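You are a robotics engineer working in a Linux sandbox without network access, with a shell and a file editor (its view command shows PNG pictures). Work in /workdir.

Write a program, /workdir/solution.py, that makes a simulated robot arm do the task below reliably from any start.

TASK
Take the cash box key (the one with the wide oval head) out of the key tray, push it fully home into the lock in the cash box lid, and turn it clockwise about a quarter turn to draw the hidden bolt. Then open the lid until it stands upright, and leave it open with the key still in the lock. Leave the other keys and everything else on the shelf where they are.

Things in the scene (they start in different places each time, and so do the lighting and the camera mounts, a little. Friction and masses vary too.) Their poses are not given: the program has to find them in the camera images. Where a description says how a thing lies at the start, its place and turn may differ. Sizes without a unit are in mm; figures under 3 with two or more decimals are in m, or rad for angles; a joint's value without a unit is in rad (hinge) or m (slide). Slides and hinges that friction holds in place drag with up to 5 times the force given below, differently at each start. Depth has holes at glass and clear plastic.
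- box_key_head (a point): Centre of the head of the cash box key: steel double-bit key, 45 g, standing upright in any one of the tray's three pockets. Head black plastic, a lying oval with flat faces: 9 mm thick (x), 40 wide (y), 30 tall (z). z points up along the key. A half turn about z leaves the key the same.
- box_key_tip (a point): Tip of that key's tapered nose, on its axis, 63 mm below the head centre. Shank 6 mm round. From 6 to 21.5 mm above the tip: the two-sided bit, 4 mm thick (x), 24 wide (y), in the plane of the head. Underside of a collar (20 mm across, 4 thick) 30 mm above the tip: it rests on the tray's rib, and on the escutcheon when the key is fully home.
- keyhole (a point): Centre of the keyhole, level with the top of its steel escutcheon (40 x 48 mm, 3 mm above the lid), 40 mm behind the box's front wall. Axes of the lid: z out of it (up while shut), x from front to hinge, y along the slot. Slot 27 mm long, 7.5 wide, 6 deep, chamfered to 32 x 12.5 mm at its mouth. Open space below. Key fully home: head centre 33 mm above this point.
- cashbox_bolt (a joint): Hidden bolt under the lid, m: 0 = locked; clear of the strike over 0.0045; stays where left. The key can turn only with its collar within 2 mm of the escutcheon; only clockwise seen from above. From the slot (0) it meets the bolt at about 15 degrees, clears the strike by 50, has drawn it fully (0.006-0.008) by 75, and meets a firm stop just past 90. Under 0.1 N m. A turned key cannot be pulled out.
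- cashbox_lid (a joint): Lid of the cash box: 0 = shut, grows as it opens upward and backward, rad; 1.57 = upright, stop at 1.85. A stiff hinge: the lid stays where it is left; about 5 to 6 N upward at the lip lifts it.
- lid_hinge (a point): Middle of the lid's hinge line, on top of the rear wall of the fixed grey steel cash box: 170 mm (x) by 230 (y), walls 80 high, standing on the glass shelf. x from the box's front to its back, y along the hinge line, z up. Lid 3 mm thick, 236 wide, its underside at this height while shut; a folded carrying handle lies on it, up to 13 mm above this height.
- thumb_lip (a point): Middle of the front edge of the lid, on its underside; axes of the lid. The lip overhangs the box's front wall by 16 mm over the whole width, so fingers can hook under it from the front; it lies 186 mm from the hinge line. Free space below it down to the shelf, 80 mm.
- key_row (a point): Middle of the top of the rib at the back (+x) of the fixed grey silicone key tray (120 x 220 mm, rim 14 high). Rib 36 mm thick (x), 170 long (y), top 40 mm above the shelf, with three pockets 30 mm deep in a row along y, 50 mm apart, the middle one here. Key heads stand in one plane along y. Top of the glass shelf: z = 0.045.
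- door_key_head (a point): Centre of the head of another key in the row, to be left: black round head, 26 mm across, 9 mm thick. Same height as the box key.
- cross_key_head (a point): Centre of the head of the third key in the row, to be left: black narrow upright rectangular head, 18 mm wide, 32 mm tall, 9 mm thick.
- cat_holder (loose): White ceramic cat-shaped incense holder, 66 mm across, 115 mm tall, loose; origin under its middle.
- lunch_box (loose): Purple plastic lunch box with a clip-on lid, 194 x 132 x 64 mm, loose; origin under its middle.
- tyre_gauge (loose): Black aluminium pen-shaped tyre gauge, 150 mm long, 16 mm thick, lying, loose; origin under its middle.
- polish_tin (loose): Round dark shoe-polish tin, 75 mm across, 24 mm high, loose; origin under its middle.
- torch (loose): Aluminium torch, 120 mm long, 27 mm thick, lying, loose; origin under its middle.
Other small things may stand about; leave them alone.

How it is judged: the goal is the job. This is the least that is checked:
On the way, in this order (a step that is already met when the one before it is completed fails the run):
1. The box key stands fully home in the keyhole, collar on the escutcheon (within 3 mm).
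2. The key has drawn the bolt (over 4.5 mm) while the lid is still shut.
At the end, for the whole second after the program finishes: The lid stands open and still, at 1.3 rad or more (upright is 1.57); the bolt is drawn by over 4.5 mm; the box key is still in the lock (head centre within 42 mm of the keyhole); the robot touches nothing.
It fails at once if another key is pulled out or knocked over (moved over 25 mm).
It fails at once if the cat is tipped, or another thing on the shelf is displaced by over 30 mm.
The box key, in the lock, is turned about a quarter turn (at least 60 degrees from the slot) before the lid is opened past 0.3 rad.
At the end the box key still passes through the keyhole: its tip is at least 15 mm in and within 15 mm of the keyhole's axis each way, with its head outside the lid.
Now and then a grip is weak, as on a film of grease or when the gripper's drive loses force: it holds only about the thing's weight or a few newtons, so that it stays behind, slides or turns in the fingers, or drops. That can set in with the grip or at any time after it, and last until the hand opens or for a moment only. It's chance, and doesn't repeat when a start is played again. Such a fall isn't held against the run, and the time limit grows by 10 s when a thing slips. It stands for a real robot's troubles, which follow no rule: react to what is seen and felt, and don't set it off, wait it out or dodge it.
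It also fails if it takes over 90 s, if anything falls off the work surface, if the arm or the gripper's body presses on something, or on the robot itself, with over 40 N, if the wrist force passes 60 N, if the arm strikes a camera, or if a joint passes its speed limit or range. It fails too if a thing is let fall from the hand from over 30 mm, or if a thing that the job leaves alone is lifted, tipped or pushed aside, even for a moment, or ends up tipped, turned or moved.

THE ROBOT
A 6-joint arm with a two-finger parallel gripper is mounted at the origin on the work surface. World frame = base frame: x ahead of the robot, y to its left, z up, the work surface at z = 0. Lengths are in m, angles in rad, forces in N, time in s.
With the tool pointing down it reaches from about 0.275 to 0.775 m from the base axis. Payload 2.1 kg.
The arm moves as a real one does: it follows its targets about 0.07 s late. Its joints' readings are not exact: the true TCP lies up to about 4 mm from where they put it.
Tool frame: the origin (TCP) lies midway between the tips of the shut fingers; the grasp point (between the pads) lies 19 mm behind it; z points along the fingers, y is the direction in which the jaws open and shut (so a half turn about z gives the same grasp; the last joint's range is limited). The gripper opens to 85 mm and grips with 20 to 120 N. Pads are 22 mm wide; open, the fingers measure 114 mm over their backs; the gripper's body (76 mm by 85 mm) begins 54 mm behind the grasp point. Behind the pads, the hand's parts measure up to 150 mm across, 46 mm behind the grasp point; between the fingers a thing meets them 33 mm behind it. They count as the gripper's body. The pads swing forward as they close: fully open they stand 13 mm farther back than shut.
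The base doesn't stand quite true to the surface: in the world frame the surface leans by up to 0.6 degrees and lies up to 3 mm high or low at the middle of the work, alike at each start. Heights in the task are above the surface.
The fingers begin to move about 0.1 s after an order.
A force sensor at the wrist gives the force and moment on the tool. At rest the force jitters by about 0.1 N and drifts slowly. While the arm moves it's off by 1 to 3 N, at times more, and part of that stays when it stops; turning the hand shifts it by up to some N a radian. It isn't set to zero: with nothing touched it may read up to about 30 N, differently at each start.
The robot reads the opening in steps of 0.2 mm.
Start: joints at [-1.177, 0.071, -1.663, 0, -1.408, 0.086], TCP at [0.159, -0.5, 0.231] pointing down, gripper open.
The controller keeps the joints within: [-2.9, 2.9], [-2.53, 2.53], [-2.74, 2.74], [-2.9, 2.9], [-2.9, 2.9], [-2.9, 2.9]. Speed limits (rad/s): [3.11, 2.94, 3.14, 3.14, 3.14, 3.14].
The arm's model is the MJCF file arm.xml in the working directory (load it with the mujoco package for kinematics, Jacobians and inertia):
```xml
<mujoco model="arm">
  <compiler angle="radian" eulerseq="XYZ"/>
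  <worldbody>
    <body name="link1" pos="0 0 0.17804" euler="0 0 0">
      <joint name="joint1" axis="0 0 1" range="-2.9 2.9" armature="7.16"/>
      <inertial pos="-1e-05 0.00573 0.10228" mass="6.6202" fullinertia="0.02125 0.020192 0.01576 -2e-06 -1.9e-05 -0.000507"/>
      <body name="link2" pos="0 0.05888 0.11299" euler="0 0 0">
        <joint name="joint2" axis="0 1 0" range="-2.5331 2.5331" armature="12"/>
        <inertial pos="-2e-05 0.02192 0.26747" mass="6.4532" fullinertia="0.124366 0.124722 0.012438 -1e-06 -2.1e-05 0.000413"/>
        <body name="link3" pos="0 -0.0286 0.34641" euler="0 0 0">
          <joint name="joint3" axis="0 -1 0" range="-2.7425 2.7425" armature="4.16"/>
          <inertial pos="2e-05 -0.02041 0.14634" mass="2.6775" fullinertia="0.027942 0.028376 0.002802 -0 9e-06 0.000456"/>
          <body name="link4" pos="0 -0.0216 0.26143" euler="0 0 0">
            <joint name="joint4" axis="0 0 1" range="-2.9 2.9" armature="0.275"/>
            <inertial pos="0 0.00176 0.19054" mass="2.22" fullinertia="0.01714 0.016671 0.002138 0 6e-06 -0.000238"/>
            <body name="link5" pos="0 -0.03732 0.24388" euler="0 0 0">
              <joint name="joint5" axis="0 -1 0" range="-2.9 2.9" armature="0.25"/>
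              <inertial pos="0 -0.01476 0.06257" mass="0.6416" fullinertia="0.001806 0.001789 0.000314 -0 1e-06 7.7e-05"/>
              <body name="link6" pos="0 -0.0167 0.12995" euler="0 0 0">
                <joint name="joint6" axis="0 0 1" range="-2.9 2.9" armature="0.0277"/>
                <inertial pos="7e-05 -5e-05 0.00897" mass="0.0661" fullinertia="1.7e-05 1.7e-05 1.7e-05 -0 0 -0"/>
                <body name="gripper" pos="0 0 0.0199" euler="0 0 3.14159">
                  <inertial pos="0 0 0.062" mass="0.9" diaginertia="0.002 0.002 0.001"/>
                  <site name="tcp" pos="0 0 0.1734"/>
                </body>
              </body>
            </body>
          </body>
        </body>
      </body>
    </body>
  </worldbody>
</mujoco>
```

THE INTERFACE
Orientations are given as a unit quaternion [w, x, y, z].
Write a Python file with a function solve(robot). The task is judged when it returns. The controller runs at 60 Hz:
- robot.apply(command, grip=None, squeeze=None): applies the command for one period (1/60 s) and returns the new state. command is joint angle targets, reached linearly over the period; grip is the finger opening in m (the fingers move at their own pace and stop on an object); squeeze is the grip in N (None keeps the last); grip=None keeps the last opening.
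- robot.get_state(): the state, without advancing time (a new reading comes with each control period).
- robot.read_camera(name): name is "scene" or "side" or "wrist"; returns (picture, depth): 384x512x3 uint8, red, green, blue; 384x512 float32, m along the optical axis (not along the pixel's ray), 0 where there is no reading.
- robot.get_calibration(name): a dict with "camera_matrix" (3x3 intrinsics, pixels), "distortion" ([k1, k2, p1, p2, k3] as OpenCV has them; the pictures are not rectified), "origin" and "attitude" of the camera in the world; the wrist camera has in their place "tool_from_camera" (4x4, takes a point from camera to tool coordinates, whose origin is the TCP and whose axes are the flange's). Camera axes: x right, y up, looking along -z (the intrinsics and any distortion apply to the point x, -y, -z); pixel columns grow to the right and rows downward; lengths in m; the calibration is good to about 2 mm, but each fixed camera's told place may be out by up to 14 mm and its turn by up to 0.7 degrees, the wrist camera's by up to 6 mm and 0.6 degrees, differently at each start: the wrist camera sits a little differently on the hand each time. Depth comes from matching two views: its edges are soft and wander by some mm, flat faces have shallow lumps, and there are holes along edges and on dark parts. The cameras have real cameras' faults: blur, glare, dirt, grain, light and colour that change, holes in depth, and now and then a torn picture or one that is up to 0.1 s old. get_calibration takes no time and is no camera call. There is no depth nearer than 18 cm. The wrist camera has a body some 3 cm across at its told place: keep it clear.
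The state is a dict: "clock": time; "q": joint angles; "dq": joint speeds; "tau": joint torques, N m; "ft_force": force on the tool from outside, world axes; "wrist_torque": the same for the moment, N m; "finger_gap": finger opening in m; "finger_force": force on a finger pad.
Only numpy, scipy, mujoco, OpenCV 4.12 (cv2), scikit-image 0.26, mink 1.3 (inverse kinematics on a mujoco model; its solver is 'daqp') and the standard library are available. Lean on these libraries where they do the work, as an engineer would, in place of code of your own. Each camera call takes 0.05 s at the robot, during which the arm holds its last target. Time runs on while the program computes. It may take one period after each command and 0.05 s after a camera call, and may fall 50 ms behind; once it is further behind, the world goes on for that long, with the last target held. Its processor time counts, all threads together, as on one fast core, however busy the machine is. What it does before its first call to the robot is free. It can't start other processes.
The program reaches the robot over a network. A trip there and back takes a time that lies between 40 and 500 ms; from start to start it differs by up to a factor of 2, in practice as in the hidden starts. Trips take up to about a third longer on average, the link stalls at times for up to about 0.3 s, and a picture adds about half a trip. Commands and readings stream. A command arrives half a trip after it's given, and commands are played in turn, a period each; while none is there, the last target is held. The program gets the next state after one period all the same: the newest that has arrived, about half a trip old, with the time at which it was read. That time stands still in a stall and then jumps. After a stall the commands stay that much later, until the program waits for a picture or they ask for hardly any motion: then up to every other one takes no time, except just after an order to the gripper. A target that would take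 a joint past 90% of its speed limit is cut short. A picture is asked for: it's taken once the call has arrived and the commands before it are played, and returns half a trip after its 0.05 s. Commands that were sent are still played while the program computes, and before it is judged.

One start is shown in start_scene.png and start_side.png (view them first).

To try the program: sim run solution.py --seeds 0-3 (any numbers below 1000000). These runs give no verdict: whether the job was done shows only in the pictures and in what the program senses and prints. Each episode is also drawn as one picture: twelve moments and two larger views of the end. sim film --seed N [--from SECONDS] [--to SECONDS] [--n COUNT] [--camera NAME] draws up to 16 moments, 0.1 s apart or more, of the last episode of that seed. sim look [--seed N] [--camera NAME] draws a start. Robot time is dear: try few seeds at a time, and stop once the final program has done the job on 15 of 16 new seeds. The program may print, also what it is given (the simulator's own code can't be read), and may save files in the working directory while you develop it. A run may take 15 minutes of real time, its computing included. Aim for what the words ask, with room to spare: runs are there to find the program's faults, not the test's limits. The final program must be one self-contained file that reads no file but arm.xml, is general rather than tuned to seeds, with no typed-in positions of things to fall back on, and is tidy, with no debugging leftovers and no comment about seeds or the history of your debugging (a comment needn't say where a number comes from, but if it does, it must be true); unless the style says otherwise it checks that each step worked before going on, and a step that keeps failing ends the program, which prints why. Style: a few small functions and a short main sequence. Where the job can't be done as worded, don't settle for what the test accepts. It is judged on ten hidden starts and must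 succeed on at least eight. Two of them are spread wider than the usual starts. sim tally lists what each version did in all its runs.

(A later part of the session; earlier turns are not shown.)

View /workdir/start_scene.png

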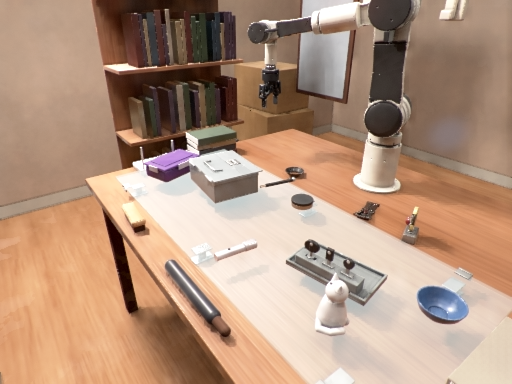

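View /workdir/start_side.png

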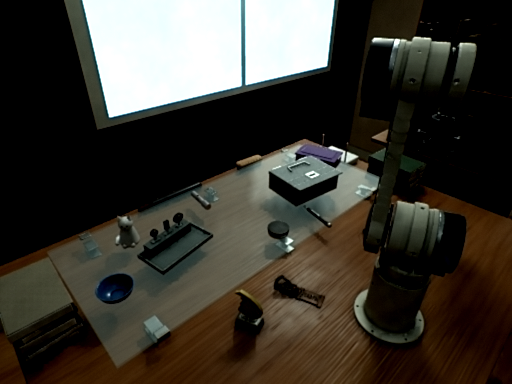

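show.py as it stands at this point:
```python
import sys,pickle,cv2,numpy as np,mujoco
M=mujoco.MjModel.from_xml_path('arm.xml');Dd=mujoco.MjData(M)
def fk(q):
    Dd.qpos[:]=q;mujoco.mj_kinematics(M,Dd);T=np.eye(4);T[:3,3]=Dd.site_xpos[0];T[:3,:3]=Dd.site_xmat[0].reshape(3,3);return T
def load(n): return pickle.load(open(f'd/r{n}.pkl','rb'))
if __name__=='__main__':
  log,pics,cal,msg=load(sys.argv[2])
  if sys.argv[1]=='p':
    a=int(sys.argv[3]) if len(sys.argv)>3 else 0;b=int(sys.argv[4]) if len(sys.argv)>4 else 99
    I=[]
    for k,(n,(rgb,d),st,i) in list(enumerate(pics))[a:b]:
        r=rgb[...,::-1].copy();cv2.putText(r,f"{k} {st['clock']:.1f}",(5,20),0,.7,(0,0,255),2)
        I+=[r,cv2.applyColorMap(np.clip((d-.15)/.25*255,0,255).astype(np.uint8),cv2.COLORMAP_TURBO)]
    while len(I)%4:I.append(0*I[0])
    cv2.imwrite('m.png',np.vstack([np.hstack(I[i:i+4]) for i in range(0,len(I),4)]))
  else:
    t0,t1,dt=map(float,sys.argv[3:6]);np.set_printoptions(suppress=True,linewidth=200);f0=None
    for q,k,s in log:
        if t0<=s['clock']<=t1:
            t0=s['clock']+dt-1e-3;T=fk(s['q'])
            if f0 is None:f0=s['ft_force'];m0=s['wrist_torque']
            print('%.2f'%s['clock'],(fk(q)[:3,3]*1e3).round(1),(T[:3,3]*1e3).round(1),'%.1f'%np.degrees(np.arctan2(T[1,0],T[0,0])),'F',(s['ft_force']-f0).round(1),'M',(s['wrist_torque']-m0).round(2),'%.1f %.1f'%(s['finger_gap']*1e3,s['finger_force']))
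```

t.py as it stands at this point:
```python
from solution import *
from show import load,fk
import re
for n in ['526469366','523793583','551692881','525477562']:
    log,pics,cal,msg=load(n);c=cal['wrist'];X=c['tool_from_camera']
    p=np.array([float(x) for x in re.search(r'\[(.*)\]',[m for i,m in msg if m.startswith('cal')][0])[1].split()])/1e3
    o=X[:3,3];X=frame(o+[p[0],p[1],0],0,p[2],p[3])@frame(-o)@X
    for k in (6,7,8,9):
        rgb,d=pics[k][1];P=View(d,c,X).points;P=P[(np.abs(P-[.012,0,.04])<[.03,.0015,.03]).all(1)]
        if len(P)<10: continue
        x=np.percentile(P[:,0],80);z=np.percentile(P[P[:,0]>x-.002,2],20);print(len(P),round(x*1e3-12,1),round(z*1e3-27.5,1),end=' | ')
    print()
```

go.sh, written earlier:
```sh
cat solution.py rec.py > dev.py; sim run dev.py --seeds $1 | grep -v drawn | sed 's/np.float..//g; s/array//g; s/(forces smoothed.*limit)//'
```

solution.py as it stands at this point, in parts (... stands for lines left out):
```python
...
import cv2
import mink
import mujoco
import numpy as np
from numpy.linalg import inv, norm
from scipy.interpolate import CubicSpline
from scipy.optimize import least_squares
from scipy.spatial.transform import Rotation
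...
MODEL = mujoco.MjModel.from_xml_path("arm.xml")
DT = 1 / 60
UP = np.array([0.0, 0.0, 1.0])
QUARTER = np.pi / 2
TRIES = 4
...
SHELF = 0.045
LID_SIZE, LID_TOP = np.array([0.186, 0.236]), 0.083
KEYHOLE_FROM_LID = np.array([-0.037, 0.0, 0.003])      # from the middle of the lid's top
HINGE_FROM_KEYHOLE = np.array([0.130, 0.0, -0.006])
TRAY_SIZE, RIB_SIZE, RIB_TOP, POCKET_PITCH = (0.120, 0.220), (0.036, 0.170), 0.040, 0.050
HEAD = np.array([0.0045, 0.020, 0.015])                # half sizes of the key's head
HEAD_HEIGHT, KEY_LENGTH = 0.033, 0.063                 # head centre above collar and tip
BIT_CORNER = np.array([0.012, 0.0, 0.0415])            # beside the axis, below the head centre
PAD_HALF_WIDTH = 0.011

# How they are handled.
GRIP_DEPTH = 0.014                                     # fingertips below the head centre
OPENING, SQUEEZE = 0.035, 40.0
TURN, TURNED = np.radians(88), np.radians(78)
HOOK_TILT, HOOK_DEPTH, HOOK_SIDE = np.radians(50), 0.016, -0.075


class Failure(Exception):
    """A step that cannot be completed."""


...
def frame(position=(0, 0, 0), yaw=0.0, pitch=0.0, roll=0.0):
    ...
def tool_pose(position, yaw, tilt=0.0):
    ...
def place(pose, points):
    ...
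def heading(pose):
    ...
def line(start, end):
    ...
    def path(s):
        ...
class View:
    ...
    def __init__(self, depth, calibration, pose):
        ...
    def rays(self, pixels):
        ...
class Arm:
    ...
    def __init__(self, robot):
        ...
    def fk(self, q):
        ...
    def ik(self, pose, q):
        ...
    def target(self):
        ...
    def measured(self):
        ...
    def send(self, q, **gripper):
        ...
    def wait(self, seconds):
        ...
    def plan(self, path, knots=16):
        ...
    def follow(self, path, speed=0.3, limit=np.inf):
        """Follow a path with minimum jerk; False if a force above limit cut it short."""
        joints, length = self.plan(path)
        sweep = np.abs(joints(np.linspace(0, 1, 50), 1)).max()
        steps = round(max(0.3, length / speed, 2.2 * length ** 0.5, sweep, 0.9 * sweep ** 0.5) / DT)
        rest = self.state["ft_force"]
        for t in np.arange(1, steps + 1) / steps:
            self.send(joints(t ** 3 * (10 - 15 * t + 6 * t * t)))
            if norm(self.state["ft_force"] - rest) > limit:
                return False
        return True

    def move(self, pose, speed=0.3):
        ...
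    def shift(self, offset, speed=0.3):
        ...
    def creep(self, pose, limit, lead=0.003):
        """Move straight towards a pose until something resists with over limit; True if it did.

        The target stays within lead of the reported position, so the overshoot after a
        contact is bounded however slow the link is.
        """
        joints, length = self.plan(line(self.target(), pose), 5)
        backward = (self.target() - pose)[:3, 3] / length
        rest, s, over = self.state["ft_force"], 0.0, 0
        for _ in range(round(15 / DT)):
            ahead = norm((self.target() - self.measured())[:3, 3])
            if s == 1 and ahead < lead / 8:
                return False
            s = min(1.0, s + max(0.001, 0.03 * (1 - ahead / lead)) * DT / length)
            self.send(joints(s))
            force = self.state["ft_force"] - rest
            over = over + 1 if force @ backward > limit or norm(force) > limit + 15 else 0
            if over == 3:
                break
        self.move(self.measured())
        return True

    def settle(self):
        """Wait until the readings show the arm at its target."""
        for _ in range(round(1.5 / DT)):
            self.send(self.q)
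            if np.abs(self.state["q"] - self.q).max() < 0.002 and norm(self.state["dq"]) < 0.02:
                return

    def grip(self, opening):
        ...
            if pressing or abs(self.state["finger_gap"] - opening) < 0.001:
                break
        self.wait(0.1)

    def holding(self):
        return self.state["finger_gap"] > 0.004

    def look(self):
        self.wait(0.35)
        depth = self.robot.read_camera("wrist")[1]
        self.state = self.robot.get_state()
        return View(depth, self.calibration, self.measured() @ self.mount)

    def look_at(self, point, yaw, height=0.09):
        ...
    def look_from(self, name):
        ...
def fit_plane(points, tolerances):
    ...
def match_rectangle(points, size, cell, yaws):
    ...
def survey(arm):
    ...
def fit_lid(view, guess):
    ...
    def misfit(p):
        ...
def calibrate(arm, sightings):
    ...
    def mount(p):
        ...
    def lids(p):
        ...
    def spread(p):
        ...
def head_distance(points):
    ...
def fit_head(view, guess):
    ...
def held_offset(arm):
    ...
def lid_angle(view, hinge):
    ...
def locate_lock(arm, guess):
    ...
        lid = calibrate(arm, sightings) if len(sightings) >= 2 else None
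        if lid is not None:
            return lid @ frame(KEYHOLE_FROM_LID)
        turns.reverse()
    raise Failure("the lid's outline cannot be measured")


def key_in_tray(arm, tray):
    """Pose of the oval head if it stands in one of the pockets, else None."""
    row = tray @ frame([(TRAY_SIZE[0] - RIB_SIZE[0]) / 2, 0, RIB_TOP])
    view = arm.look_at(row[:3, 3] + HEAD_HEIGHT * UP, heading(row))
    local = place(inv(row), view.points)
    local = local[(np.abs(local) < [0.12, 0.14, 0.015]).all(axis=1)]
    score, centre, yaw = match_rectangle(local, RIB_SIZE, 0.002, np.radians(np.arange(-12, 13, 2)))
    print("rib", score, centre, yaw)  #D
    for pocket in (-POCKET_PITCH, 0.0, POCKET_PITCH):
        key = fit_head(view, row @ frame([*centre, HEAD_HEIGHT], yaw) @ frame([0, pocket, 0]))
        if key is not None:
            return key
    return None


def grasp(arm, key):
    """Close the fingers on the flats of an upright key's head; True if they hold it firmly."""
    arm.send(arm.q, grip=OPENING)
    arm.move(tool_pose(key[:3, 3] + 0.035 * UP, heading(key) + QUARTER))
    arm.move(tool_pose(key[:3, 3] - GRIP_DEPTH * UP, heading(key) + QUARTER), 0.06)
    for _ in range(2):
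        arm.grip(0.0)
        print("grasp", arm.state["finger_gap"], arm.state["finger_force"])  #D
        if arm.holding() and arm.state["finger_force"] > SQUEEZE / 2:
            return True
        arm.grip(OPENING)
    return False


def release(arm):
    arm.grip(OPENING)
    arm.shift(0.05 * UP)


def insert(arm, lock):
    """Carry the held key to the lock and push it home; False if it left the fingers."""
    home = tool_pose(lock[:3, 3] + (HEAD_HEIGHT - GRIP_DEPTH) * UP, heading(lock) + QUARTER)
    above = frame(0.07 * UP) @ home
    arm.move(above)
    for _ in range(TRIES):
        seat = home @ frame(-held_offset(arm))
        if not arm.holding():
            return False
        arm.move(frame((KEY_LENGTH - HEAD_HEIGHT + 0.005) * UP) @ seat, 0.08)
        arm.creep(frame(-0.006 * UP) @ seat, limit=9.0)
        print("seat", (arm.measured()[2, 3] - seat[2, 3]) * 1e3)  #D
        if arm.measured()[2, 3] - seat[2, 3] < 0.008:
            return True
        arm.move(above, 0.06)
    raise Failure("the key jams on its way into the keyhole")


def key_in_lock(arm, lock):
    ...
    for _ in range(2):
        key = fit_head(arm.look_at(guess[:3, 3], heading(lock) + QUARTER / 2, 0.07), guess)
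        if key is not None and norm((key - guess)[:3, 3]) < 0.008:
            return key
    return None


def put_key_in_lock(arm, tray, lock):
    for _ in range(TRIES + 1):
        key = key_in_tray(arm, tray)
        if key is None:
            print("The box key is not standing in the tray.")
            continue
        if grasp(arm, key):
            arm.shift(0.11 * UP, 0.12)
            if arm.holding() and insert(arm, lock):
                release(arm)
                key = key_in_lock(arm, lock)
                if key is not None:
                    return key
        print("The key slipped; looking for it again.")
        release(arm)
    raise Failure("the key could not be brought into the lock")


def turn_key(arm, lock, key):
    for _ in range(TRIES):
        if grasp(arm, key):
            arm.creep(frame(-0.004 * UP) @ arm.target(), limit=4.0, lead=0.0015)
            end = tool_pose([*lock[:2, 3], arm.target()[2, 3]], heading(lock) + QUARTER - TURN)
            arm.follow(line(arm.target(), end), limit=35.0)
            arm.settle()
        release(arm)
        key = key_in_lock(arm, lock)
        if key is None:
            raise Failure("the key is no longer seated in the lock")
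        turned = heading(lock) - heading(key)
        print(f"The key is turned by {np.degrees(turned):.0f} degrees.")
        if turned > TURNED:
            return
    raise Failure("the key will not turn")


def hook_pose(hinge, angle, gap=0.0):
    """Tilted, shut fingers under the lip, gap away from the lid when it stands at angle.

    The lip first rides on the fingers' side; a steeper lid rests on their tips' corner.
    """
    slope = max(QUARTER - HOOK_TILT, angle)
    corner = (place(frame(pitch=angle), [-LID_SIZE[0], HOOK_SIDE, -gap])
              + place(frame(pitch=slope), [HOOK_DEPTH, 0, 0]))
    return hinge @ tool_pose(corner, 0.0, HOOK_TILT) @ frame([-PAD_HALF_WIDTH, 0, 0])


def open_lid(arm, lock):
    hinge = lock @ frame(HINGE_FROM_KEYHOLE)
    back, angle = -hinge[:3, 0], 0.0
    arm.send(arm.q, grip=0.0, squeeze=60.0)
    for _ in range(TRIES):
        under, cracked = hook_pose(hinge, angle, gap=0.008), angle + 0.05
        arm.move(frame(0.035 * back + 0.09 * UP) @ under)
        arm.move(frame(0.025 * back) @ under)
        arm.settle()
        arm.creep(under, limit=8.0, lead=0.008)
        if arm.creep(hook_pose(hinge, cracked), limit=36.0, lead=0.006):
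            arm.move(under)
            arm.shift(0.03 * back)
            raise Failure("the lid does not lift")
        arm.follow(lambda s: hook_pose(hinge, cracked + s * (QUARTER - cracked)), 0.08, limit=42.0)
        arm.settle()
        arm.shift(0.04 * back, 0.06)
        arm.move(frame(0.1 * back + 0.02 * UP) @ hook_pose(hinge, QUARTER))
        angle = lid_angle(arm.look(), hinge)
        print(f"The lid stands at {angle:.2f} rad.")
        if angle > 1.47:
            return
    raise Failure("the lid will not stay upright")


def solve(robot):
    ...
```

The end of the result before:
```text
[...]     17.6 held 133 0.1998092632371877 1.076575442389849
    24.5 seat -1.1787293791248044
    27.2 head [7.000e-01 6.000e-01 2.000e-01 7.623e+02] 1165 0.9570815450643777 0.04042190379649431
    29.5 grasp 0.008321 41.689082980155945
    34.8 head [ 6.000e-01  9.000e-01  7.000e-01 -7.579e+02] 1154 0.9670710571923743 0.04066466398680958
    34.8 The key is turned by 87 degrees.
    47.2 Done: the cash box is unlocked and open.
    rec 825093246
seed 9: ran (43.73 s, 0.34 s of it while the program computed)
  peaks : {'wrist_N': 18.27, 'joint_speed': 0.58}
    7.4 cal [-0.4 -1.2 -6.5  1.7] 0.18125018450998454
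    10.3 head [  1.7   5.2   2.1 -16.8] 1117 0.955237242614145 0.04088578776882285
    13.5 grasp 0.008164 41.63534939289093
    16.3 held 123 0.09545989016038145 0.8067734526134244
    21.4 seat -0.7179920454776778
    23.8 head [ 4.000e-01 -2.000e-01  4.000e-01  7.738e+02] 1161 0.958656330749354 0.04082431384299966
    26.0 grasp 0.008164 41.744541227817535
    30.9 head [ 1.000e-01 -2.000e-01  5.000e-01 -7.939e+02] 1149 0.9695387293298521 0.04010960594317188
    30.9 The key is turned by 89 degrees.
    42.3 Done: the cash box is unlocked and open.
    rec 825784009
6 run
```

```bash
cd /workdir; sed -i 's/-e " lid "/-e "lid \\["/' go.sh; python - <<'E'
from show import *
for n in ['764372548','679989833','757957615','769252746']:
    log,pics,cal,msg=load(n);print([m for i,m in msg if m.startswith(('The','Stop'))])
    last=None
    for q,k,s in log:
        if last is None or abs(s['finger_force']-last)>4:
            last=s['finger_force'];print((round(s['clock'],2),round(last,1),round(s['finger_gap']*1e3,1)),end=' ')
    print()
E
python show.py l 764372548 32 56 .4; python show.py p 764372548 8
```

View /workdir/m.png

```text
['The key is turned by 88 degrees.', 'Stopped: the lid does not lift.']
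(0.88, 0.0, 85.4) (13.94, 41.9, 8.3) (22.96, 15.2, 8.8) (22.98, 0.0, 10.7) (27.45, 39.3, 8.3) (30.4, 14.2, 8.8) (30.42, 0.0, 10.7) (38.39, 4.1, 0.0) (53.09, 0.0, 0.0) 
['The key is turned by 87 degrees.', 'The lid stands at 1.56 rad.']
(0.89, 0.0, 85.4) (14.22, 38.6, 8.3) (14.47, 29.9, 8.5) (14.5, 15.6, 8.8) (14.53, 10.6, 8.8) (24.52, 0.0, 9.3) (29.04, 38.1, 8.3) (29.06, 43.0, 8.3) (32.02, 15.7, 8.8) (32.04, 0.0, 10.7) (40.48, 4.0, 0.0) (46.17, 0.0, 0.0) 
['The key is turned by 87 degrees.', 'The lid stands at 1.58 rad.']
(0.93, 0.0, 85.4) (13.62, 42.2, 8.5) (13.88, 28.5, 8.6) (13.89, 19.3, 8.8) (13.91, 13.7, 8.8) (23.55, 0.0, 10.2) (28.07, 42.8, 8.5) (31.09, 9.8, 8.9) (31.1, 0.0, 9.7) (40.39, 4.0, 0.0) (41.76, 8.2, 0.0) (42.39, 4.2, -0.0) (45.83, 0.0, 0.0) 
['The key is turned by 88 degrees.', 'The lid stands at 1.52 rad.']
(0.88, 0.0, 85.4) (14.28, 35.6, 8.2) (14.29, 41.9, 8.2) (24.87, 0.0, 12.9) (29.28, 35.5, 8.2) (29.3, 41.8, 8.2) (29.55, 30.8, 8.5) (29.57, 17.3, 8.6) (29.58, 8.4, 8.8) (31.7, 46.3, 8.3) (32.87, 0.0, 10.7) (43.96, 4.1, -0.0) (47.26, 0.1, 0.0) 
32.00 [549.3 -70.3 233.6] [552.4 -71.8 228.8] 30.8 F [0. 0. 0.] M [0. 0. 0.] 35.0 0.0
32.67 [549.3 -70.3 233.6] [549.3 -70.3 233.6] 37.2 F [ 0.4 -0.4  0.6] M [-0.01 -0.01  0.02] 35.0 0.0
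33.08 [528.3 -90.1 220.7] [548.2 -71.1 230.1] 36.2 F [1.3 0.1 0.7] M [ 0.02 -0.05  0.02] 16.6 0.0
33.48 [ 483.1 -132.8  193. ] [ 512.7 -105.1  210.3] 17.1 F [ 2.5 -0.4  0.4] M [ 0.05  0.22 -0.17] 0.0 0.0
33.88 [ 474.9 -140.6  187.5] [ 475.2 -139.   189.4] -6.3 F [-0.5  0.4 -0.5] M [ 0.27  0.54 -0.28] 0.0 0.0
34.27 [ 477.4 -141.   164.6] [ 475.6 -140.9  185.3] -7.8 F [0.8 0.2 0.3] M [ 0.28  0.48 -0.27] 0.0 0.0
34.71 [ 482.7 -141.7  116.3] [ 479.4 -140.7  147.5] -7.7 F [1.3 0.5 0. ] M [ 0.28  0.5  -0.27] 0.0 0.0
35.11 [ 484.7 -142.    98. ] [ 482.5 -141.   104.1] -7.8 F [0.7 0.1 0. ] M [ 0.27  0.51 -0.27] 0.0 0.0
35.52 [ 484.7 -142.    97.9] [ 484.1 -141.7   96.5] -7.8 F [ 0.7 -0.  -0.2] M [ 0.27  0.51 -0.26] 0.0 0.0
35.92 [ 491.5 -142.9   97.9] [ 488.1 -142.4   98.8] -7.8 F [0.8 0.2 0. ] M [ 0.27  0.5  -0.27] 0.0 0.0
36.33 [ 497.7 -143.8   97.9] [ 493.9 -143.3   98. ] -7.8 F [ 0.8  0.1 -0.2] M [ 0.27  0.51 -0.27] 0.0 0.0
36.73 [ 503.8 -144.6   97.9] [ 499.4 -144.2   97.9] -7.8 F [ 0.6  0.4 -0. ] M [ 0.28  0.51 -0.27] 0.0 0.0
37.13 [ 509.5 -145.4   97.9] [ 505.2 -144.9   97.9] -7.8 F [ 1.1  0.  -0.4] M [ 0.27  0.51 -0.27] 0.0 0.0
37.53 [ 509.5 -145.4  101.6] [ 509.5 -145.4   97.6] -7.8 F [ 0.6  0.4 -0.5] M [ 0.29  0.52 -0.26] 0.0 0.0
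37.94 [ 509.6 -145.4  106.5] [ 509.9 -145.5  103.1] -7.9 F [ 0.7  0.  -0.2] M [ 0.27  0.51 -0.27] 0.0 0.0
38.38 [ 509.7 -145.4  111. ] [ 508.9 -145.   107.3] -7.9 F [-1.8 -0.5 -8.7] M [ 0.34  1.98 -0.44] 0.0 4.0
38.77 [ 509.7 -145.4  115.1] [ 509.1 -145.1  111. ] -7.9 F [-4.5 -0.3 -8.2] M [ 0.38  2.28 -0.45] 0.0 4.9
39.17 [ 509.7 -145.4  115.2] [ 509.2 -145.1  114.6] -7.8 F [-5.  -1.1 -8.1] M [ 0.31  2.28 -0.53] 0.0 4.9
39.58 [ 509.7 -145.4  115.2] [ 509.2 -145.1  114.6] -7.8 F [-5.3 -0.9 -8. ] M [ 0.33  2.26 -0.52] 0.0 4.9
39.99 [ 509.7 -145.4  115.2] [ 509.2 -145.1  114.6] -7.8 F [-5.  -0.8 -8.2] M [ 0.33  2.27 -0.52] 0.0 4.9
40.39 [ 509.7 -145.4  115.2] [ 509.2 -145.1  114.6] -7.8 F [-4.9 -0.9 -8.1] M [ 0.32  2.26 -0.52] 0.0 4.9
40.79 [ 509.7 -145.4  115.2] [ 509.2 -145.1  114.6] -7.8 F [-4.7 -0.9 -8.2] M [ 0.32  2.26 -0.52] 0.0 4.9
41.20 [ 509.7 -145.4  115.2] [ 509.2 -145.1  114.6] -7.8 F [-5.  -0.9 -8.2] M [ 0.33  2.26 -0.52] 0.0 4.9
41.61 [ 509.7 -145.4  115.2] [ 509.2 -145.1  114.6] -7.8 F [-5.  -1.1 -8.1] M [ 0.33  2.26 -0.53] 0.0 4.9
42.01 [ 509.7 -145.4  115.2] [ 509.2 -145.1  114.6] -7.8 F [-5.1 -0.7 -8.3] M [ 0.33  2.26 -0.52] 0.0 4.9
42.41 [ 509.7 -145.4  115.2] [ 509.2 -145.1  114.6] -7.8 F [-5.1 -0.7 -8.2] M [ 0.32  2.26 -0.52] 0.0 4.9
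42.82 [ 509.7 -145.4  115.2] [ 509.2 -145.1  114.6] -7.8 F [-5.  -0.9 -8.2] M [ 0.32  2.27 -0.52] 0.0 4.9
43.23 [ 509.7 -145.4  115.2] [ 509.2 -145.1  114.6] -7.8 F [-5.1 -0.6 -8.2] M [ 0.32  2.26 -0.53] 0.0 4.9
43.63 [ 509.7 -145.4  115.2] [ 509.2 -145.1  114.6] -7.8 F [-4.9 -0.9 -8.2] M [ 0.32  2.26 -0.52] 0.0 4.9
44.03 [ 509.7 -145.4  115.2] [ 509.2 -145.1  114.6] -7.8 F [-5.1 -0.7 -8.1] M [ 0.33  2.26 -0.52] 0.0 4.9
44.44 [ 509.7 -145.4  115.2] [ 509.2 -145.1  114.6] -7.8 F [-5.1 -0.8 -8.3] M [ 0.32  2.27 -0.52] 0.0 4.9
44.85 [ 509.7 -145.4  115.2] [ 509.2 -145.1  114.6] -7.8 F [-4.9 -1.  -8.2] M [ 0.32  2.26 -0.52] 0.0 4.9
45.26 [ 509.7 -145.4  115.2] [ 509.2 -145.1  114.6] -7.8 F [-4.9 -1.1 -8.1] M [ 0.32  2.27 -0.52] 0.0 4.9
45.66 [ 509.7 -145.4  115.2] [ 509.2 -145.1  114.6] -7.8 F [-5.1 -0.8 -8. ] M [ 0.33  2.26 -0.53] 0.0 4.9
46.06 [ 509.7 -145.4  115.2] [ 509.2 -145.1  114.6] -7.8 F [-4.9 -0.9 -8.2] M [ 0.33  2.26 -0.52] 0.0 4.9
46.47 [ 509.7 -145.4  115.2] [ 509.2 -145.1  114.6] -7.8 F [-4.9 -0.8 -8.5] M [ 0.33  2.27 -0.53] 0.0 4.9
46.87 [ 509.7 -145.4  115.2] [ 509.2 -145.1  114.6] -7.8 F [-4.7 -1.  -8.3] M [ 0.32  2.26 -0.52] 0.0 4.9
47.27 [ 509.7 -145.4  115.2] [ 509.2 -145.1  114.6] -7.8 F [-5.2 -0.9 -8.5] M [ 0.33  2.27 -0.52] 0.0 4.9
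47.69 [ 509.7 -145.4  115.2] [ 509.2 -145.1  114.6] -7.8 F [-4.8 -1.1 -8.5] M [ 0.33  2.26 -0.52] 0.0 4.9
48.09 [ 509.7 -145.4  115.2] [ 509.2 -145.1  114.6] -7.8 F [-4.9 -1.1 -8.3] M [ 0.33  2.27 -0.53] 0.0 4.9
48.49 [ 509.7 -145.4  115.2] [ 509.2 -145.1  114.6] -7.8 F [-5.2 -0.8 -8.1] M [ 0.32  2.27 -0.52] 0.0 4.9
48.89 [ 509.7 -145.4  115.2] [ 509.2 -145.1  114.6] -7.8 F [-5.  -1.  -8.1] M [ 0.33  2.26 -0.52] 0.0 4.9
49.30 [ 509.7 -145.4  115.2] [ 509.2 -145.1  114.6] -7.8 F [-5.  -0.9 -8.1] M [ 0.33  2.26 -0.53] 0.0 4.9
49.71 [ 509.7 -145.4  115.2] [ 509.2 -145.1  114.6] -7.8 F [-4.8 -0.8 -8.4] M [ 0.33  2.27 -0.53] 0.0 4.9
50.15 [ 509.7 -145.4  115.2] [ 509.2 -145.1  114.6] -7.8 F [-4.9 -0.9 -8.3] M [ 0.33  2.26 -0.52] 0.0 4.9
50.55 [ 509.7 -145.4  115.2] [ 509.2 -145.1  114.6] -7.8 F [-4.8 -0.8 -8.4] M [ 0.33  2.26 -0.52] 0.0 4.9
50.95 [ 509.7 -145.4  115.2] [ 509.2 -145.1  114.6] -7.8 F [-5.2 -1.  -8.3] M [ 0.33  2.27 -0.53] 0.0 4.9
51.35 [ 509.7 -145.4  115.2] [ 509.2 -145.1  114.6] -7.8 F [-5.  -0.9 -8.4] M [ 0.33  2.26 -0.53] 0.0 4.9
51.75 [ 509.7 -145.4  115.2] [ 509.2 -145.1  114.6] -7.8 F [-4.9 -1.  -8.1] M [ 0.32  2.26 -0.52] 0.0 4.9
52.16 [ 509.7 -145.4  115.2] [ 509.2 -145.1  114.6] -7.8 F [-4.9 -0.8 -8.3] M [ 0.33  2.27 -0.52] 0.0 4.9
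52.61 [ 509.3 -145.2  114.6] [ 509.2 -145.1  114.6] -7.8 F [-4.9 -0.8 -8.5] M [ 0.34  2.27 -0.52] 0.0 4.9
53.02 [ 509.5 -145.4  100.1] [ 509.3 -144.9  114.4] -7.6 F [-5.6 -5.  -3.6] M [-0.22  1.64 -1.13] 0.0 3.0
53.42 [ 483.2 -141.8   97.9] [ 509.7 -145.6   98.2] -7.8 F [ 0.9  0.3 -0.8] M [ 0.29  0.56 -0.27] 0.0 0.0
```

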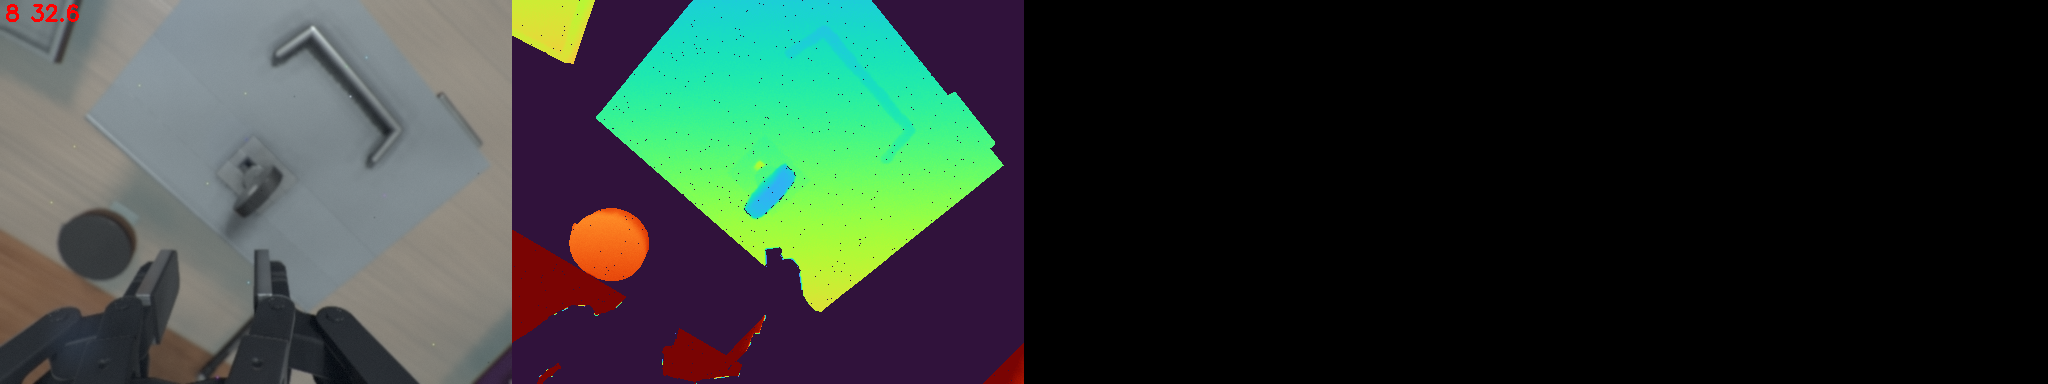

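```bash
cd /workdir; cat > t.py <<'E'
from solution import *
import solution as S
class R:
    def get_state(s): return {'q':[-1.177, 0.071, -1.663, 0, -1.408, 0.086]}
    def get_calibration(s,n): return {'tool_from_camera':np.eye(4)}
a=Arm(R());q0=a.q.copy()
for x in (.44,.48,.52,.58,.64):
  for y in (0,-.07,-.15,-.25,-.35):
    out=[]
    for yaw in (-35,-25,-12,0,12,25,35):
        lock=frame([x,y,.131],np.radians(yaw));hinge=lock@frame(HINGE_FROM_KEYHOLE);back=-hinge[:3,0];a.q=q0
        under=hook_pose(hinge,0,.008);m5=9;err=0;m3=0;sw=0
        try:
            for k,p in enumerate([tool_pose([x,y,.235],np.radians(yaw+45)),frame(.035*back+.09*UP)@under,frame(.025*back)@under,under,hook_pose(hinge,.05),lambda s:hook_pose(hinge,.05+s*1.52),frame(.04*back)@hook_pose(hinge,1.57),frame(.1*back+.02*UP)@hook_pose(hinge,1.57)]):
                if not callable(p): p=line(a.target(),p)
                J,_=a.plan(p);ss=np.linspace(0,1,31);Q=J(ss);a.q=Q[-1]
                if k: 
                    m5=min(m5,np.abs(Q[:,4]).min());m3=max(m3,np.abs(Q[:,2]).max());sw=max(sw,np.abs(J(ss,1)).max());err=max(err,max(norm((a.fk(q)-p(s))[:3,3]) for q,s in zip(Q,ss)))
            out.append('%.2f/%.2f/%4.1f/%3.1f'%(m5,m3,sw,err*1e3))
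        except Failure: out.append('FAIL%d             '%k)
    print('%.2f %5.2f'%(x,y),' '.join(out))
E
python t.py
```

```text
0.44  0.00 FAIL1              FAIL1              FAIL1              FAIL1              FAIL2              0.80/2.52/ 1.1/0.2 0.93/2.35/ 1.0/0.2
0.44 -0.07 FAIL1              FAIL1              FAIL1              FAIL1              0.74/2.58/ 1.2/0.2 0.91/2.36/ 1.0/0.2 1.04/2.19/ 1.0/0.2
0.44 -0.15 FAIL1              FAIL1              FAIL1              0.69/2.58/ 1.2/0.2 0.85/2.37/ 1.1/0.2 1.03/2.16/ 1.0/0.2 1.16/2.00/ 0.9/0.2
0.44 -0.25 FAIL1              0.40/2.74/ 2.1/0.2 0.65/2.50/ 1.3/0.2 0.81/2.30/ 1.2/0.2 0.98/2.10/ 1.0/0.2 1.15/1.89/ 0.9/0.2 1.28/1.74/ 0.9/0.2
0.44 -0.35 0.29/2.58/ 2.6/0.2 0.53/2.42/ 1.5/0.2 0.75/2.22/ 1.3/0.2 0.92/2.03/ 1.1/0.2 1.09/1.82/ 1.0/0.2 1.26/1.60/ 0.9/0.2 1.39/1.54/ 0.9/0.2
0.48  0.00 FAIL1              FAIL1              FAIL1              FAIL1              0.60/2.67/ 1.5/0.2 0.76/2.44/ 1.2/0.2 0.90/2.27/ 1.1/0.2
0.48 -0.07 FAIL1              FAIL1              FAIL1              0.53/2.73/ 1.7/0.2 0.70/2.51/ 1.2/0.2 0.87/2.29/ 1.1/0.2 1.01/2.12/ 1.0/0.2
0.48 -0.15 FAIL1              FAIL1              0.42/2.73/ 2.0/0.2 0.65/2.51/ 1.3/0.2 0.81/2.31/ 1.2/0.2 0.99/2.10/ 1.0/0.2 1.12/1.93/ 0.9/0.2
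0.48 -0.25 FAIL1              0.28/2.66/ 2.6/0.2 0.59/2.45/ 1.4/0.2 0.77/2.26/ 1.3/0.2 0.94/2.06/ 1.1/0.2 1.12/1.84/ 0.9/0.2 1.25/1.68/ 0.9/0.2
0.48 -0.35 0.20/2.53/ 3.3/0.2 0.45/2.38/ 1.7/0.2 0.70/2.18/ 1.5/0.2 0.88/1.99/ 1.2/0.2 1.05/1.78/ 1.0/0.2 1.23/1.55/ 0.9/0.2 1.37/1.44/ 0.9/0.2
0.52  0.00 FAIL2              FAIL1              FAIL1              FAIL1              0.55/2.56/ 1.6/0.2 0.74/2.35/ 1.3/0.2 0.88/2.18/ 1.1/0.2
0.52 -0.07 FAIL1              FAIL1              FAIL1              0.45/2.62/ 2.0/0.2 0.67/2.42/ 1.4/0.2 0.85/2.21/ 1.1/0.2 0.99/2.04/ 1.0/0.2
0.52 -0.15 FAIL1              FAIL1              0.33/2.63/ 2.4/0.2 0.61/2.44/ 1.4/0.2 0.78/2.25/ 1.3/0.2 0.96/2.03/ 1.1/0.2 1.10/1.86/ 1.0/0.2
0.52 -0.25 FAIL2              0.20/2.59/ 3.2/0.2 0.52/2.38/ 1.6/0.2 0.73/2.20/ 1.4/0.2 0.91/2.00/ 1.1/0.2 1.09/1.78/ 1.0/0.2 1.23/1.61/ 0.9/0.2
0.52 -0.35 0.11/2.47/ 3.8/0.2 0.38/2.32/ 1.9/0.2 0.64/2.13/ 1.6/0.2 0.84/1.94/ 1.3/0.2 1.02/1.74/ 1.0/0.2 1.21/1.49/ 0.9/0.2 1.35/1.32/ 0.9/0.2
0.58  0.00 0.68/2.63/ 2.4/0.2 0.47/2.74/ 2.6/0.2 FAIL2              0.17/2.59/ 3.2/0.2 0.48/2.40/ 1.6/0.2 0.72/2.20/ 1.4/0.2 0.87/2.04/ 1.2/0.2
0.58 -0.07 0.55/2.70/ 2.6/0.2 FAIL2              FAIL2              0.36/2.46/ 2.1/0.2 0.61/2.29/ 1.6/0.2 0.82/2.08/ 1.3/0.2 0.96/1.92/ 1.1/0.2
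0.58 -0.15 0.32/2.72/ 2.9/0.2 FAIL2              0.24/2.49/ 3.0/0.2 0.52/2.31/ 1.7/0.2 0.73/2.13/ 1.4/0.2 0.93/1.92/ 1.1/0.2 1.07/1.75/ 1.0/0.2
0.58 -0.25 FAIL2              0.08/2.47/ 3.4/0.2 0.42/2.27/ 1.8/0.2 0.66/2.10/ 1.6/0.2 0.86/1.91/ 1.2/0.2 1.05/1.68/ 1.0/0.2 1.20/1.49/ 0.9/0.2
0.58 -0.35 FAIL2              0.28/2.22/ 2.1/0.2 0.55/2.05/ 1.8/0.2 0.77/1.86/ 1.4/0.2 0.97/1.65/ 1.1/0.2 1.17/1.39/ 0.9/0.2 1.32/1.18/ 0.9/0.2
0.64  0.00 0.66/2.47/ 2.6/0.2 0.43/2.57/ 3.0/0.2 FAIL2              0.14/2.42/ 3.8/0.2 0.43/2.24/ 1.9/0.2 0.68/2.05/ 1.5/0.2 0.85/1.89/ 1.3/0.2
0.64 -0.07 0.52/2.53/ 2.8/0.2 0.26/2.59/ 3.6/0.2 FAIL2              0.30/2.31/ 2.2/0.2 0.56/2.15/ 1.7/0.2 0.79/1.95/ 1.4/0.2 0.94/1.77/ 1.1/0.2
0.64 -0.15 0.34/2.54/ 3.4/0.2 FAIL2              0.17/2.35/ 3.4/0.2 0.45/2.18/ 1.9/0.2 0.68/2.01/ 1.5/0.2 0.89/1.79/ 1.2/0.2 1.05/1.61/ 1.0/0.2
0.64 -0.25 0.12/2.48/ 6.2/0.2 FAIL2              0.35/2.15/ 2.0/0.2 0.59/1.99/ 1.7/0.2 0.80/1.80/ 1.3/0.2 1.02/1.56/ 1.1/0.2 1.17/1.36/ 0.9/0.2
0.64 -0.35 FAIL2              0.21/2.11/ 2.4/0.2 0.49/1.94/ 1.9/0.2 0.71/1.76/ 1.5/0.2 0.92/1.54/ 1.2/0.2 1.14/1.27/ 1.0/0.2 1.31/1.03/ 0.9/0.2
```

```bash
cd /workdir; cat > ed.py <<'E'
s=open('solution.py').read()
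def rep(a,b):
    global s
    assert s.count(a)==1,a
    s=s.replace(a,b)
def between(a,b,t):
    global s
    s=s[:s.index(a)]+t+s[s.index(b):]
def save(): open('solution.py','w').write(s)
E
python - <<'E'
from ed import *
import ed
between("def hook_pose","def open_lid",'''def hook_pose(hinge, angle, gap=0.0):
    """Tilted, shut fingers under the lip, gap away from the lid when it stands at angle.

    The lip first rides on the fingers' side; a steeper lid rests on their tips' corner.
    The hand is skewed out of line with the arm, to keep the elbow off its limit and the
    wrist off its singularity.
    """
    lip = [-LID_SIZE[0], HOOK_SIDE, -gap]
    x, y, _ = place(hinge, lip)
    skew = np.clip(np.arctan2(y, x) + HOOK_OFF_LINE - heading(hinge), 0.0, QUARTER / 2)
    hand = tool_pose(np.zeros(3), skew, HOOK_TILT)
    slope = max(np.arctan2(-hand[2, 2], hand[0, 2]), angle)
    corner = place(frame(pitch=angle), lip) + place(frame(pitch=slope), [HOOK_DEPTH, 0, 0])
    return hinge @ frame(corner) @ hand @ frame(-FINGERTIP_CORNER)


''')
rep("PAD_HALF_WIDTH = 0.011","FINGERTIP_CORNER = np.array([0.011, 0.007, 0.0])       # of the shut fingers, in tool axes")
rep("HOOK_TILT, HOOK_DEPTH, HOOK_SIDE = np.radians(50), 0.016, -0.075","HOOK_TILT, HOOK_OFF_LINE = np.radians(50), np.radians(32)\nHOOK_DEPTH, HOOK_SIDE = 0.016, -0.07                   # past the lip; beside the lock")
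between('''        rest, s, over = self''','''    def settle''','''        rest, s, over, arrived = self.state["ft_force"], 0.0, 0, 0
        while over < 3:
            if arrived * DT > 0.5:
                return False
            ahead = norm((self.target() - self.measured())[:3, 3])
            s = min(1.0, s + max(0.001, 0.03 * (1 - ahead / lead)) * DT / length)
            self.send(joints(s))
            force = self.state["ft_force"] - rest
            over = over + 1 if force @ backward > limit or norm(force) > limit + 15 else 0
            arrived += s == 1
        self.move(self.measured())
        return True

''')
rep('''    def look(self):''','''    def firm(self):
        return self.holding() and self.state["finger_force"] > SQUEEZE / 2

    def look(self):''')
rep("< 0.031:","< 0.034:")
between("def grasp(","def release",'''def grasp(arm, key):
    """Close the fingers on the flats of an upright key's head."""
    arm.send(arm.q, grip=OPENING)
    arm.move(tool_pose(key[:3, 3] + 0.035 * UP, heading(key) + QUARTER))
    arm.move(tool_pose(key[:3, 3] - GRIP_DEPTH * UP, heading(key) + QUARTER), 0.06)
    arm.grip(0.0)


def take_key(arm, key):
    """Lift the key clear of the others; False if the grip is weak or the key stays behind."""
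    grasp(arm, key)
    arm.shift(0.015 * UP, 0.04)
    arm.settle()
    print("grasp", arm.state["finger_gap"], arm.state["finger_force"])  #D
    if not arm.firm():
        arm.creep(frame(-0.015 * UP) @ arm.target(), limit=4.0, lead=0.005)
        return False
    arm.shift(0.095 * UP, 0.12)
    return arm.holding()


''')
between("def put_key_in_lock","def hook_pose",'''def put_key_in_lock(arm, tray, lock):
    """Bring the key from the tray to the lock; returns the pose of its head there."""
    for _ in range(TRIES):
        key = key_in_tray(arm, tray)
        if key is None:
            raise Failure("the box key stands neither in the tray nor in the lock")
        taken = take_key(arm, key)
        if taken:
            insert(arm, lock)
        release(arm)
        key = key_in_lock(arm, lock) if taken else None
        if key is not None:
            return key
        print("The grip on the key failed; looking for it again.")
    raise Failure("the key keeps slipping")


def turn_key(arm, lock, key):
    """Press the key home and turn it, until the camera shows it turned."""
    for _ in range(TRIES):
        grasp(arm, key)
        if arm.holding():
            pressed = lock[2, 3] + HEAD_HEIGHT - key[2, 3] - 0.004
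            arm.creep(frame(min(pressed, -0.002) * UP) @ arm.target(), limit=4.0, lead=0.0015)
            end = tool_pose([*lock[:2, 3], arm.target()[2, 3]], heading(lock) + QUARTER - TURN)
            arm.follow(line(arm.target(), end), limit=35.0)
            arm.settle()
        release(arm)
        key = key_in_lock(arm, lock)
        if key is None:
            raise Failure("the key is no longer seated in the lock")
        turned = heading(lock) - heading(key)
        print(f"The key is turned by {np.degrees(turned):.0f} degrees.")
        if turned > TURNED:
            return
    raise Failure("the key will not turn")


''')
between("def key_in_tray","def grasp(",'''def key_in_tray(arm, tray):
    """Pose of the oval head if it stands in one of the pockets, else None."""
    row = tray @ frame([(TRAY_SIZE[0] - RIB_SIZE[0]) / 2, 0, RIB_TOP])
    for height in (0.09, 0.075, 0.105):
        view = arm.look_at(row[:3, 3] + HEAD_HEIGHT * UP, heading(row), height)
        local = place(inv(row), view.points)
        local = local[(np.abs(local) < [0.12, 0.14, 0.015]).all(axis=1)]
        _, centre, yaw = match_rectangle(local, RIB_SIZE, 0.002, np.radians(np.arange(-12, 13, 2)))
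        for pocket in (-POCKET_PITCH, 0.0, POCKET_PITCH):
            key = fit_head(view, row @ frame([*centre, HEAD_HEIGHT], yaw) @ frame([0, pocket, 0]))
            if key is not None:
                return key
    return None


''')
rep('''push it home; False if it left the fingers."""''','''push it home, unless it has left the fingers."""''')
rep('''        if not arm.holding():
            return False
''','''        if not arm.holding():
            return
''')
rep('''< 0.008:
            return True''','''< 0.008:
            return''')
save()
E
python t.py
```

```text
0.44  0.00 FAIL1              FAIL1              FAIL1              FAIL2              0.77/2.69/ 1.3/0.2 0.78/2.56/ 1.1/0.2 0.92/2.39/ 1.0/0.2
0.44 -0.07 FAIL1              FAIL1              FAIL2              0.78/2.69/ 1.3/0.3 0.72/2.62/ 1.2/0.2 0.90/2.39/ 1.0/0.2 1.03/2.23/ 1.0/0.2
0.44 -0.15 FAIL2              0.87/2.71/ 1.4/0.1 0.78/2.65/ 1.2/0.2 0.72/2.59/ 1.2/0.2 0.84/2.40/ 1.1/0.2 1.02/2.19/ 1.0/0.2 1.15/2.04/ 0.9/0.2
0.44 -0.25 0.80/2.59/ 1.3/0.1 0.78/2.54/ 1.3/0.2 0.71/2.48/ 1.3/0.2 0.80/2.33/ 1.2/0.2 0.97/2.14/ 1.0/0.2 1.14/1.93/ 0.9/0.2 1.27/1.78/ 0.9/0.2
0.44 -0.35 0.72/2.40/ 1.4/0.1 0.70/2.35/ 1.4/0.2 0.73/2.25/ 1.3/0.2 0.91/2.06/ 1.1/0.2 1.08/1.86/ 1.0/0.2 1.26/1.64/ 0.9/0.2 1.39/1.54/ 0.9/0.2
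0.48  0.00 FAIL1              FAIL1              0.87/2.69/ 1.4/0.2 0.82/2.64/ 1.3/0.1 0.75/2.58/ 1.2/0.2 0.75/2.47/ 1.2/0.2 0.89/2.30/ 1.1/0.2
0.48 -0.07 FAIL1              0.87/2.69/ 1.5/0.1 0.83/2.64/ 1.3/0.1 0.77/2.58/ 1.2/0.2 0.70/2.52/ 1.2/0.2 0.86/2.32/ 1.1/0.2 1.00/2.16/ 1.0/0.2
0.48 -0.15 0.84/2.65/ 1.6/0.1 0.81/2.61/ 1.4/0.1 0.78/2.55/ 1.3/0.2 0.71/2.49/ 1.3/0.2 0.80/2.35/ 1.2/0.2 0.98/2.13/ 1.0/0.2 1.11/1.97/ 0.9/0.2
0.48 -0.25 0.76/2.50/ 1.5/0.1 0.74/2.46/ 1.4/0.1 0.72/2.40/ 1.4/0.2 0.75/2.29/ 1.3/0.2 0.93/2.09/ 1.1/0.2 1.11/1.88/ 1.0/0.2 1.24/1.72/ 0.9/0.2
0.48 -0.35 0.70/2.32/ 1.5/0.1 0.69/2.28/ 1.5/0.3 0.68/2.21/ 1.5/0.2 0.87/2.02/ 1.2/0.2 1.04/1.82/ 1.0/0.2 1.23/1.59/ 0.9/0.2 1.36/1.44/ 0.9/0.2
0.52  0.00 FAIL1              0.70/2.71/ 1.5/0.1 0.80/2.58/ 1.5/0.3 0.77/2.53/ 1.3/0.1 0.74/2.47/ 1.3/0.3 0.73/2.38/ 1.3/0.2 0.87/2.21/ 1.1/0.2
0.52 -0.07 0.63/2.74/ 1.5/0.1 0.80/2.58/ 1.7/0.1 0.77/2.53/ 1.4/0.1 0.75/2.48/ 1.3/0.2 0.70/2.42/ 1.3/0.2 0.83/2.24/ 1.2/0.2 0.97/2.08/ 1.0/0.2
0.52 -0.15 0.78/2.54/ 1.7/0.1 0.76/2.51/ 1.5/0.1 0.74/2.45/ 1.4/0.1 0.71/2.40/ 1.4/0.2 0.76/2.28/ 1.3/0.2 0.95/2.07/ 1.1/0.2 1.09/1.90/ 1.0/0.2
0.52 -0.25 0.73/2.41/ 1.6/0.2 0.71/2.37/ 1.5/0.1 0.69/2.31/ 1.5/0.3 0.72/2.23/ 1.4/0.2 0.89/2.04/ 1.1/0.2 1.08/1.82/ 1.0/0.2 1.22/1.65/ 0.9/0.2
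0.52 -0.35 0.68/2.25/ 1.6/0.1 0.67/2.20/ 1.6/0.2 0.66/2.14/ 1.5/0.2 0.83/1.98/ 1.3/0.2 1.01/1.77/ 1.1/0.2 1.20/1.53/ 0.9/0.2 1.34/1.35/ 0.9/0.2
0.58  0.00 0.30/2.68/ 2.4/0.1 0.60/2.53/ 1.9/0.1 0.73/2.41/ 1.7/0.2 0.71/2.37/ 1.5/0.1 0.69/2.31/ 1.5/0.3 0.71/2.23/ 1.4/0.2 0.85/2.07/ 1.2/0.2
0.58 -0.07 0.52/2.56/ 1.9/0.1 0.73/2.42/ 1.8/0.1 0.72/2.38/ 1.6/0.1 0.70/2.33/ 1.5/0.2 0.68/2.27/ 1.5/0.2 0.81/2.11/ 1.3/0.2 0.95/1.95/ 1.1/0.2
0.58 -0.15 0.68/2.42/ 2.0/0.1 0.71/2.36/ 1.7/0.2 0.69/2.31/ 1.5/0.1 0.68/2.25/ 1.5/0.2 0.72/2.16/ 1.4/0.2 0.92/1.95/ 1.1/0.2 1.06/1.78/ 1.0/0.2
0.58 -0.25 0.69/2.28/ 1.8/0.2 0.68/2.24/ 1.6/0.1 0.67/2.18/ 1.6/0.3 0.65/2.12/ 1.6/0.2 0.85/1.94/ 1.3/0.2 1.05/1.72/ 1.0/0.2 1.19/1.53/ 0.9/0.2
0.58 -0.35 0.66/2.12/ 1.7/0.1 0.65/2.08/ 1.7/0.1 0.64/2.02/ 1.6/0.2 0.76/1.89/ 1.4/0.2 0.96/1.68/ 1.1/0.2 1.16/1.44/ 0.9/0.2 1.31/1.23/ 0.9/0.2
0.64  0.00 0.26/2.48/ 2.5/0.1 0.54/2.37/ 2.3/0.1 0.69/2.25/ 1.8/0.2 0.67/2.21/ 1.6/0.1 0.66/2.15/ 1.6/0.3 0.67/2.08/ 1.5/0.2 0.84/1.92/ 1.3/0.2
0.64 -0.07 0.44/2.40/ 2.4/0.1 0.67/2.27/ 2.0/0.1 0.68/2.22/ 1.7/0.1 0.66/2.17/ 1.6/0.2 0.65/2.12/ 1.6/0.2 0.77/1.98/ 1.4/0.2 0.94/1.81/ 1.2/0.2
0.64 -0.15 0.60/2.28/ 2.2/0.1 0.68/2.21/ 1.9/0.2 0.66/2.16/ 1.7/0.1 0.65/2.10/ 1.6/0.3 0.66/2.03/ 1.6/0.2 0.88/1.83/ 1.2/0.2 1.04/1.65/ 1.0/0.2
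0.64 -0.25 0.66/2.13/ 1.9/0.1 0.66/2.10/ 1.7/0.1 0.65/2.04/ 1.7/0.2 0.64/1.98/ 1.6/0.2 0.79/1.83/ 1.4/0.2 1.01/1.60/ 1.1/0.2 1.16/1.40/ 0.9/0.2
0.64 -0.35 0.65/1.99/ 1.9/0.1 0.64/1.95/ 1.8/0.1 0.63/1.89/ 1.7/0.2 0.70/1.79/ 1.5/0.2 0.91/1.58/ 1.2/0.2 1.13/1.32/ 1.0/0.2 1.29/1.09/ 0.9/0.2
```

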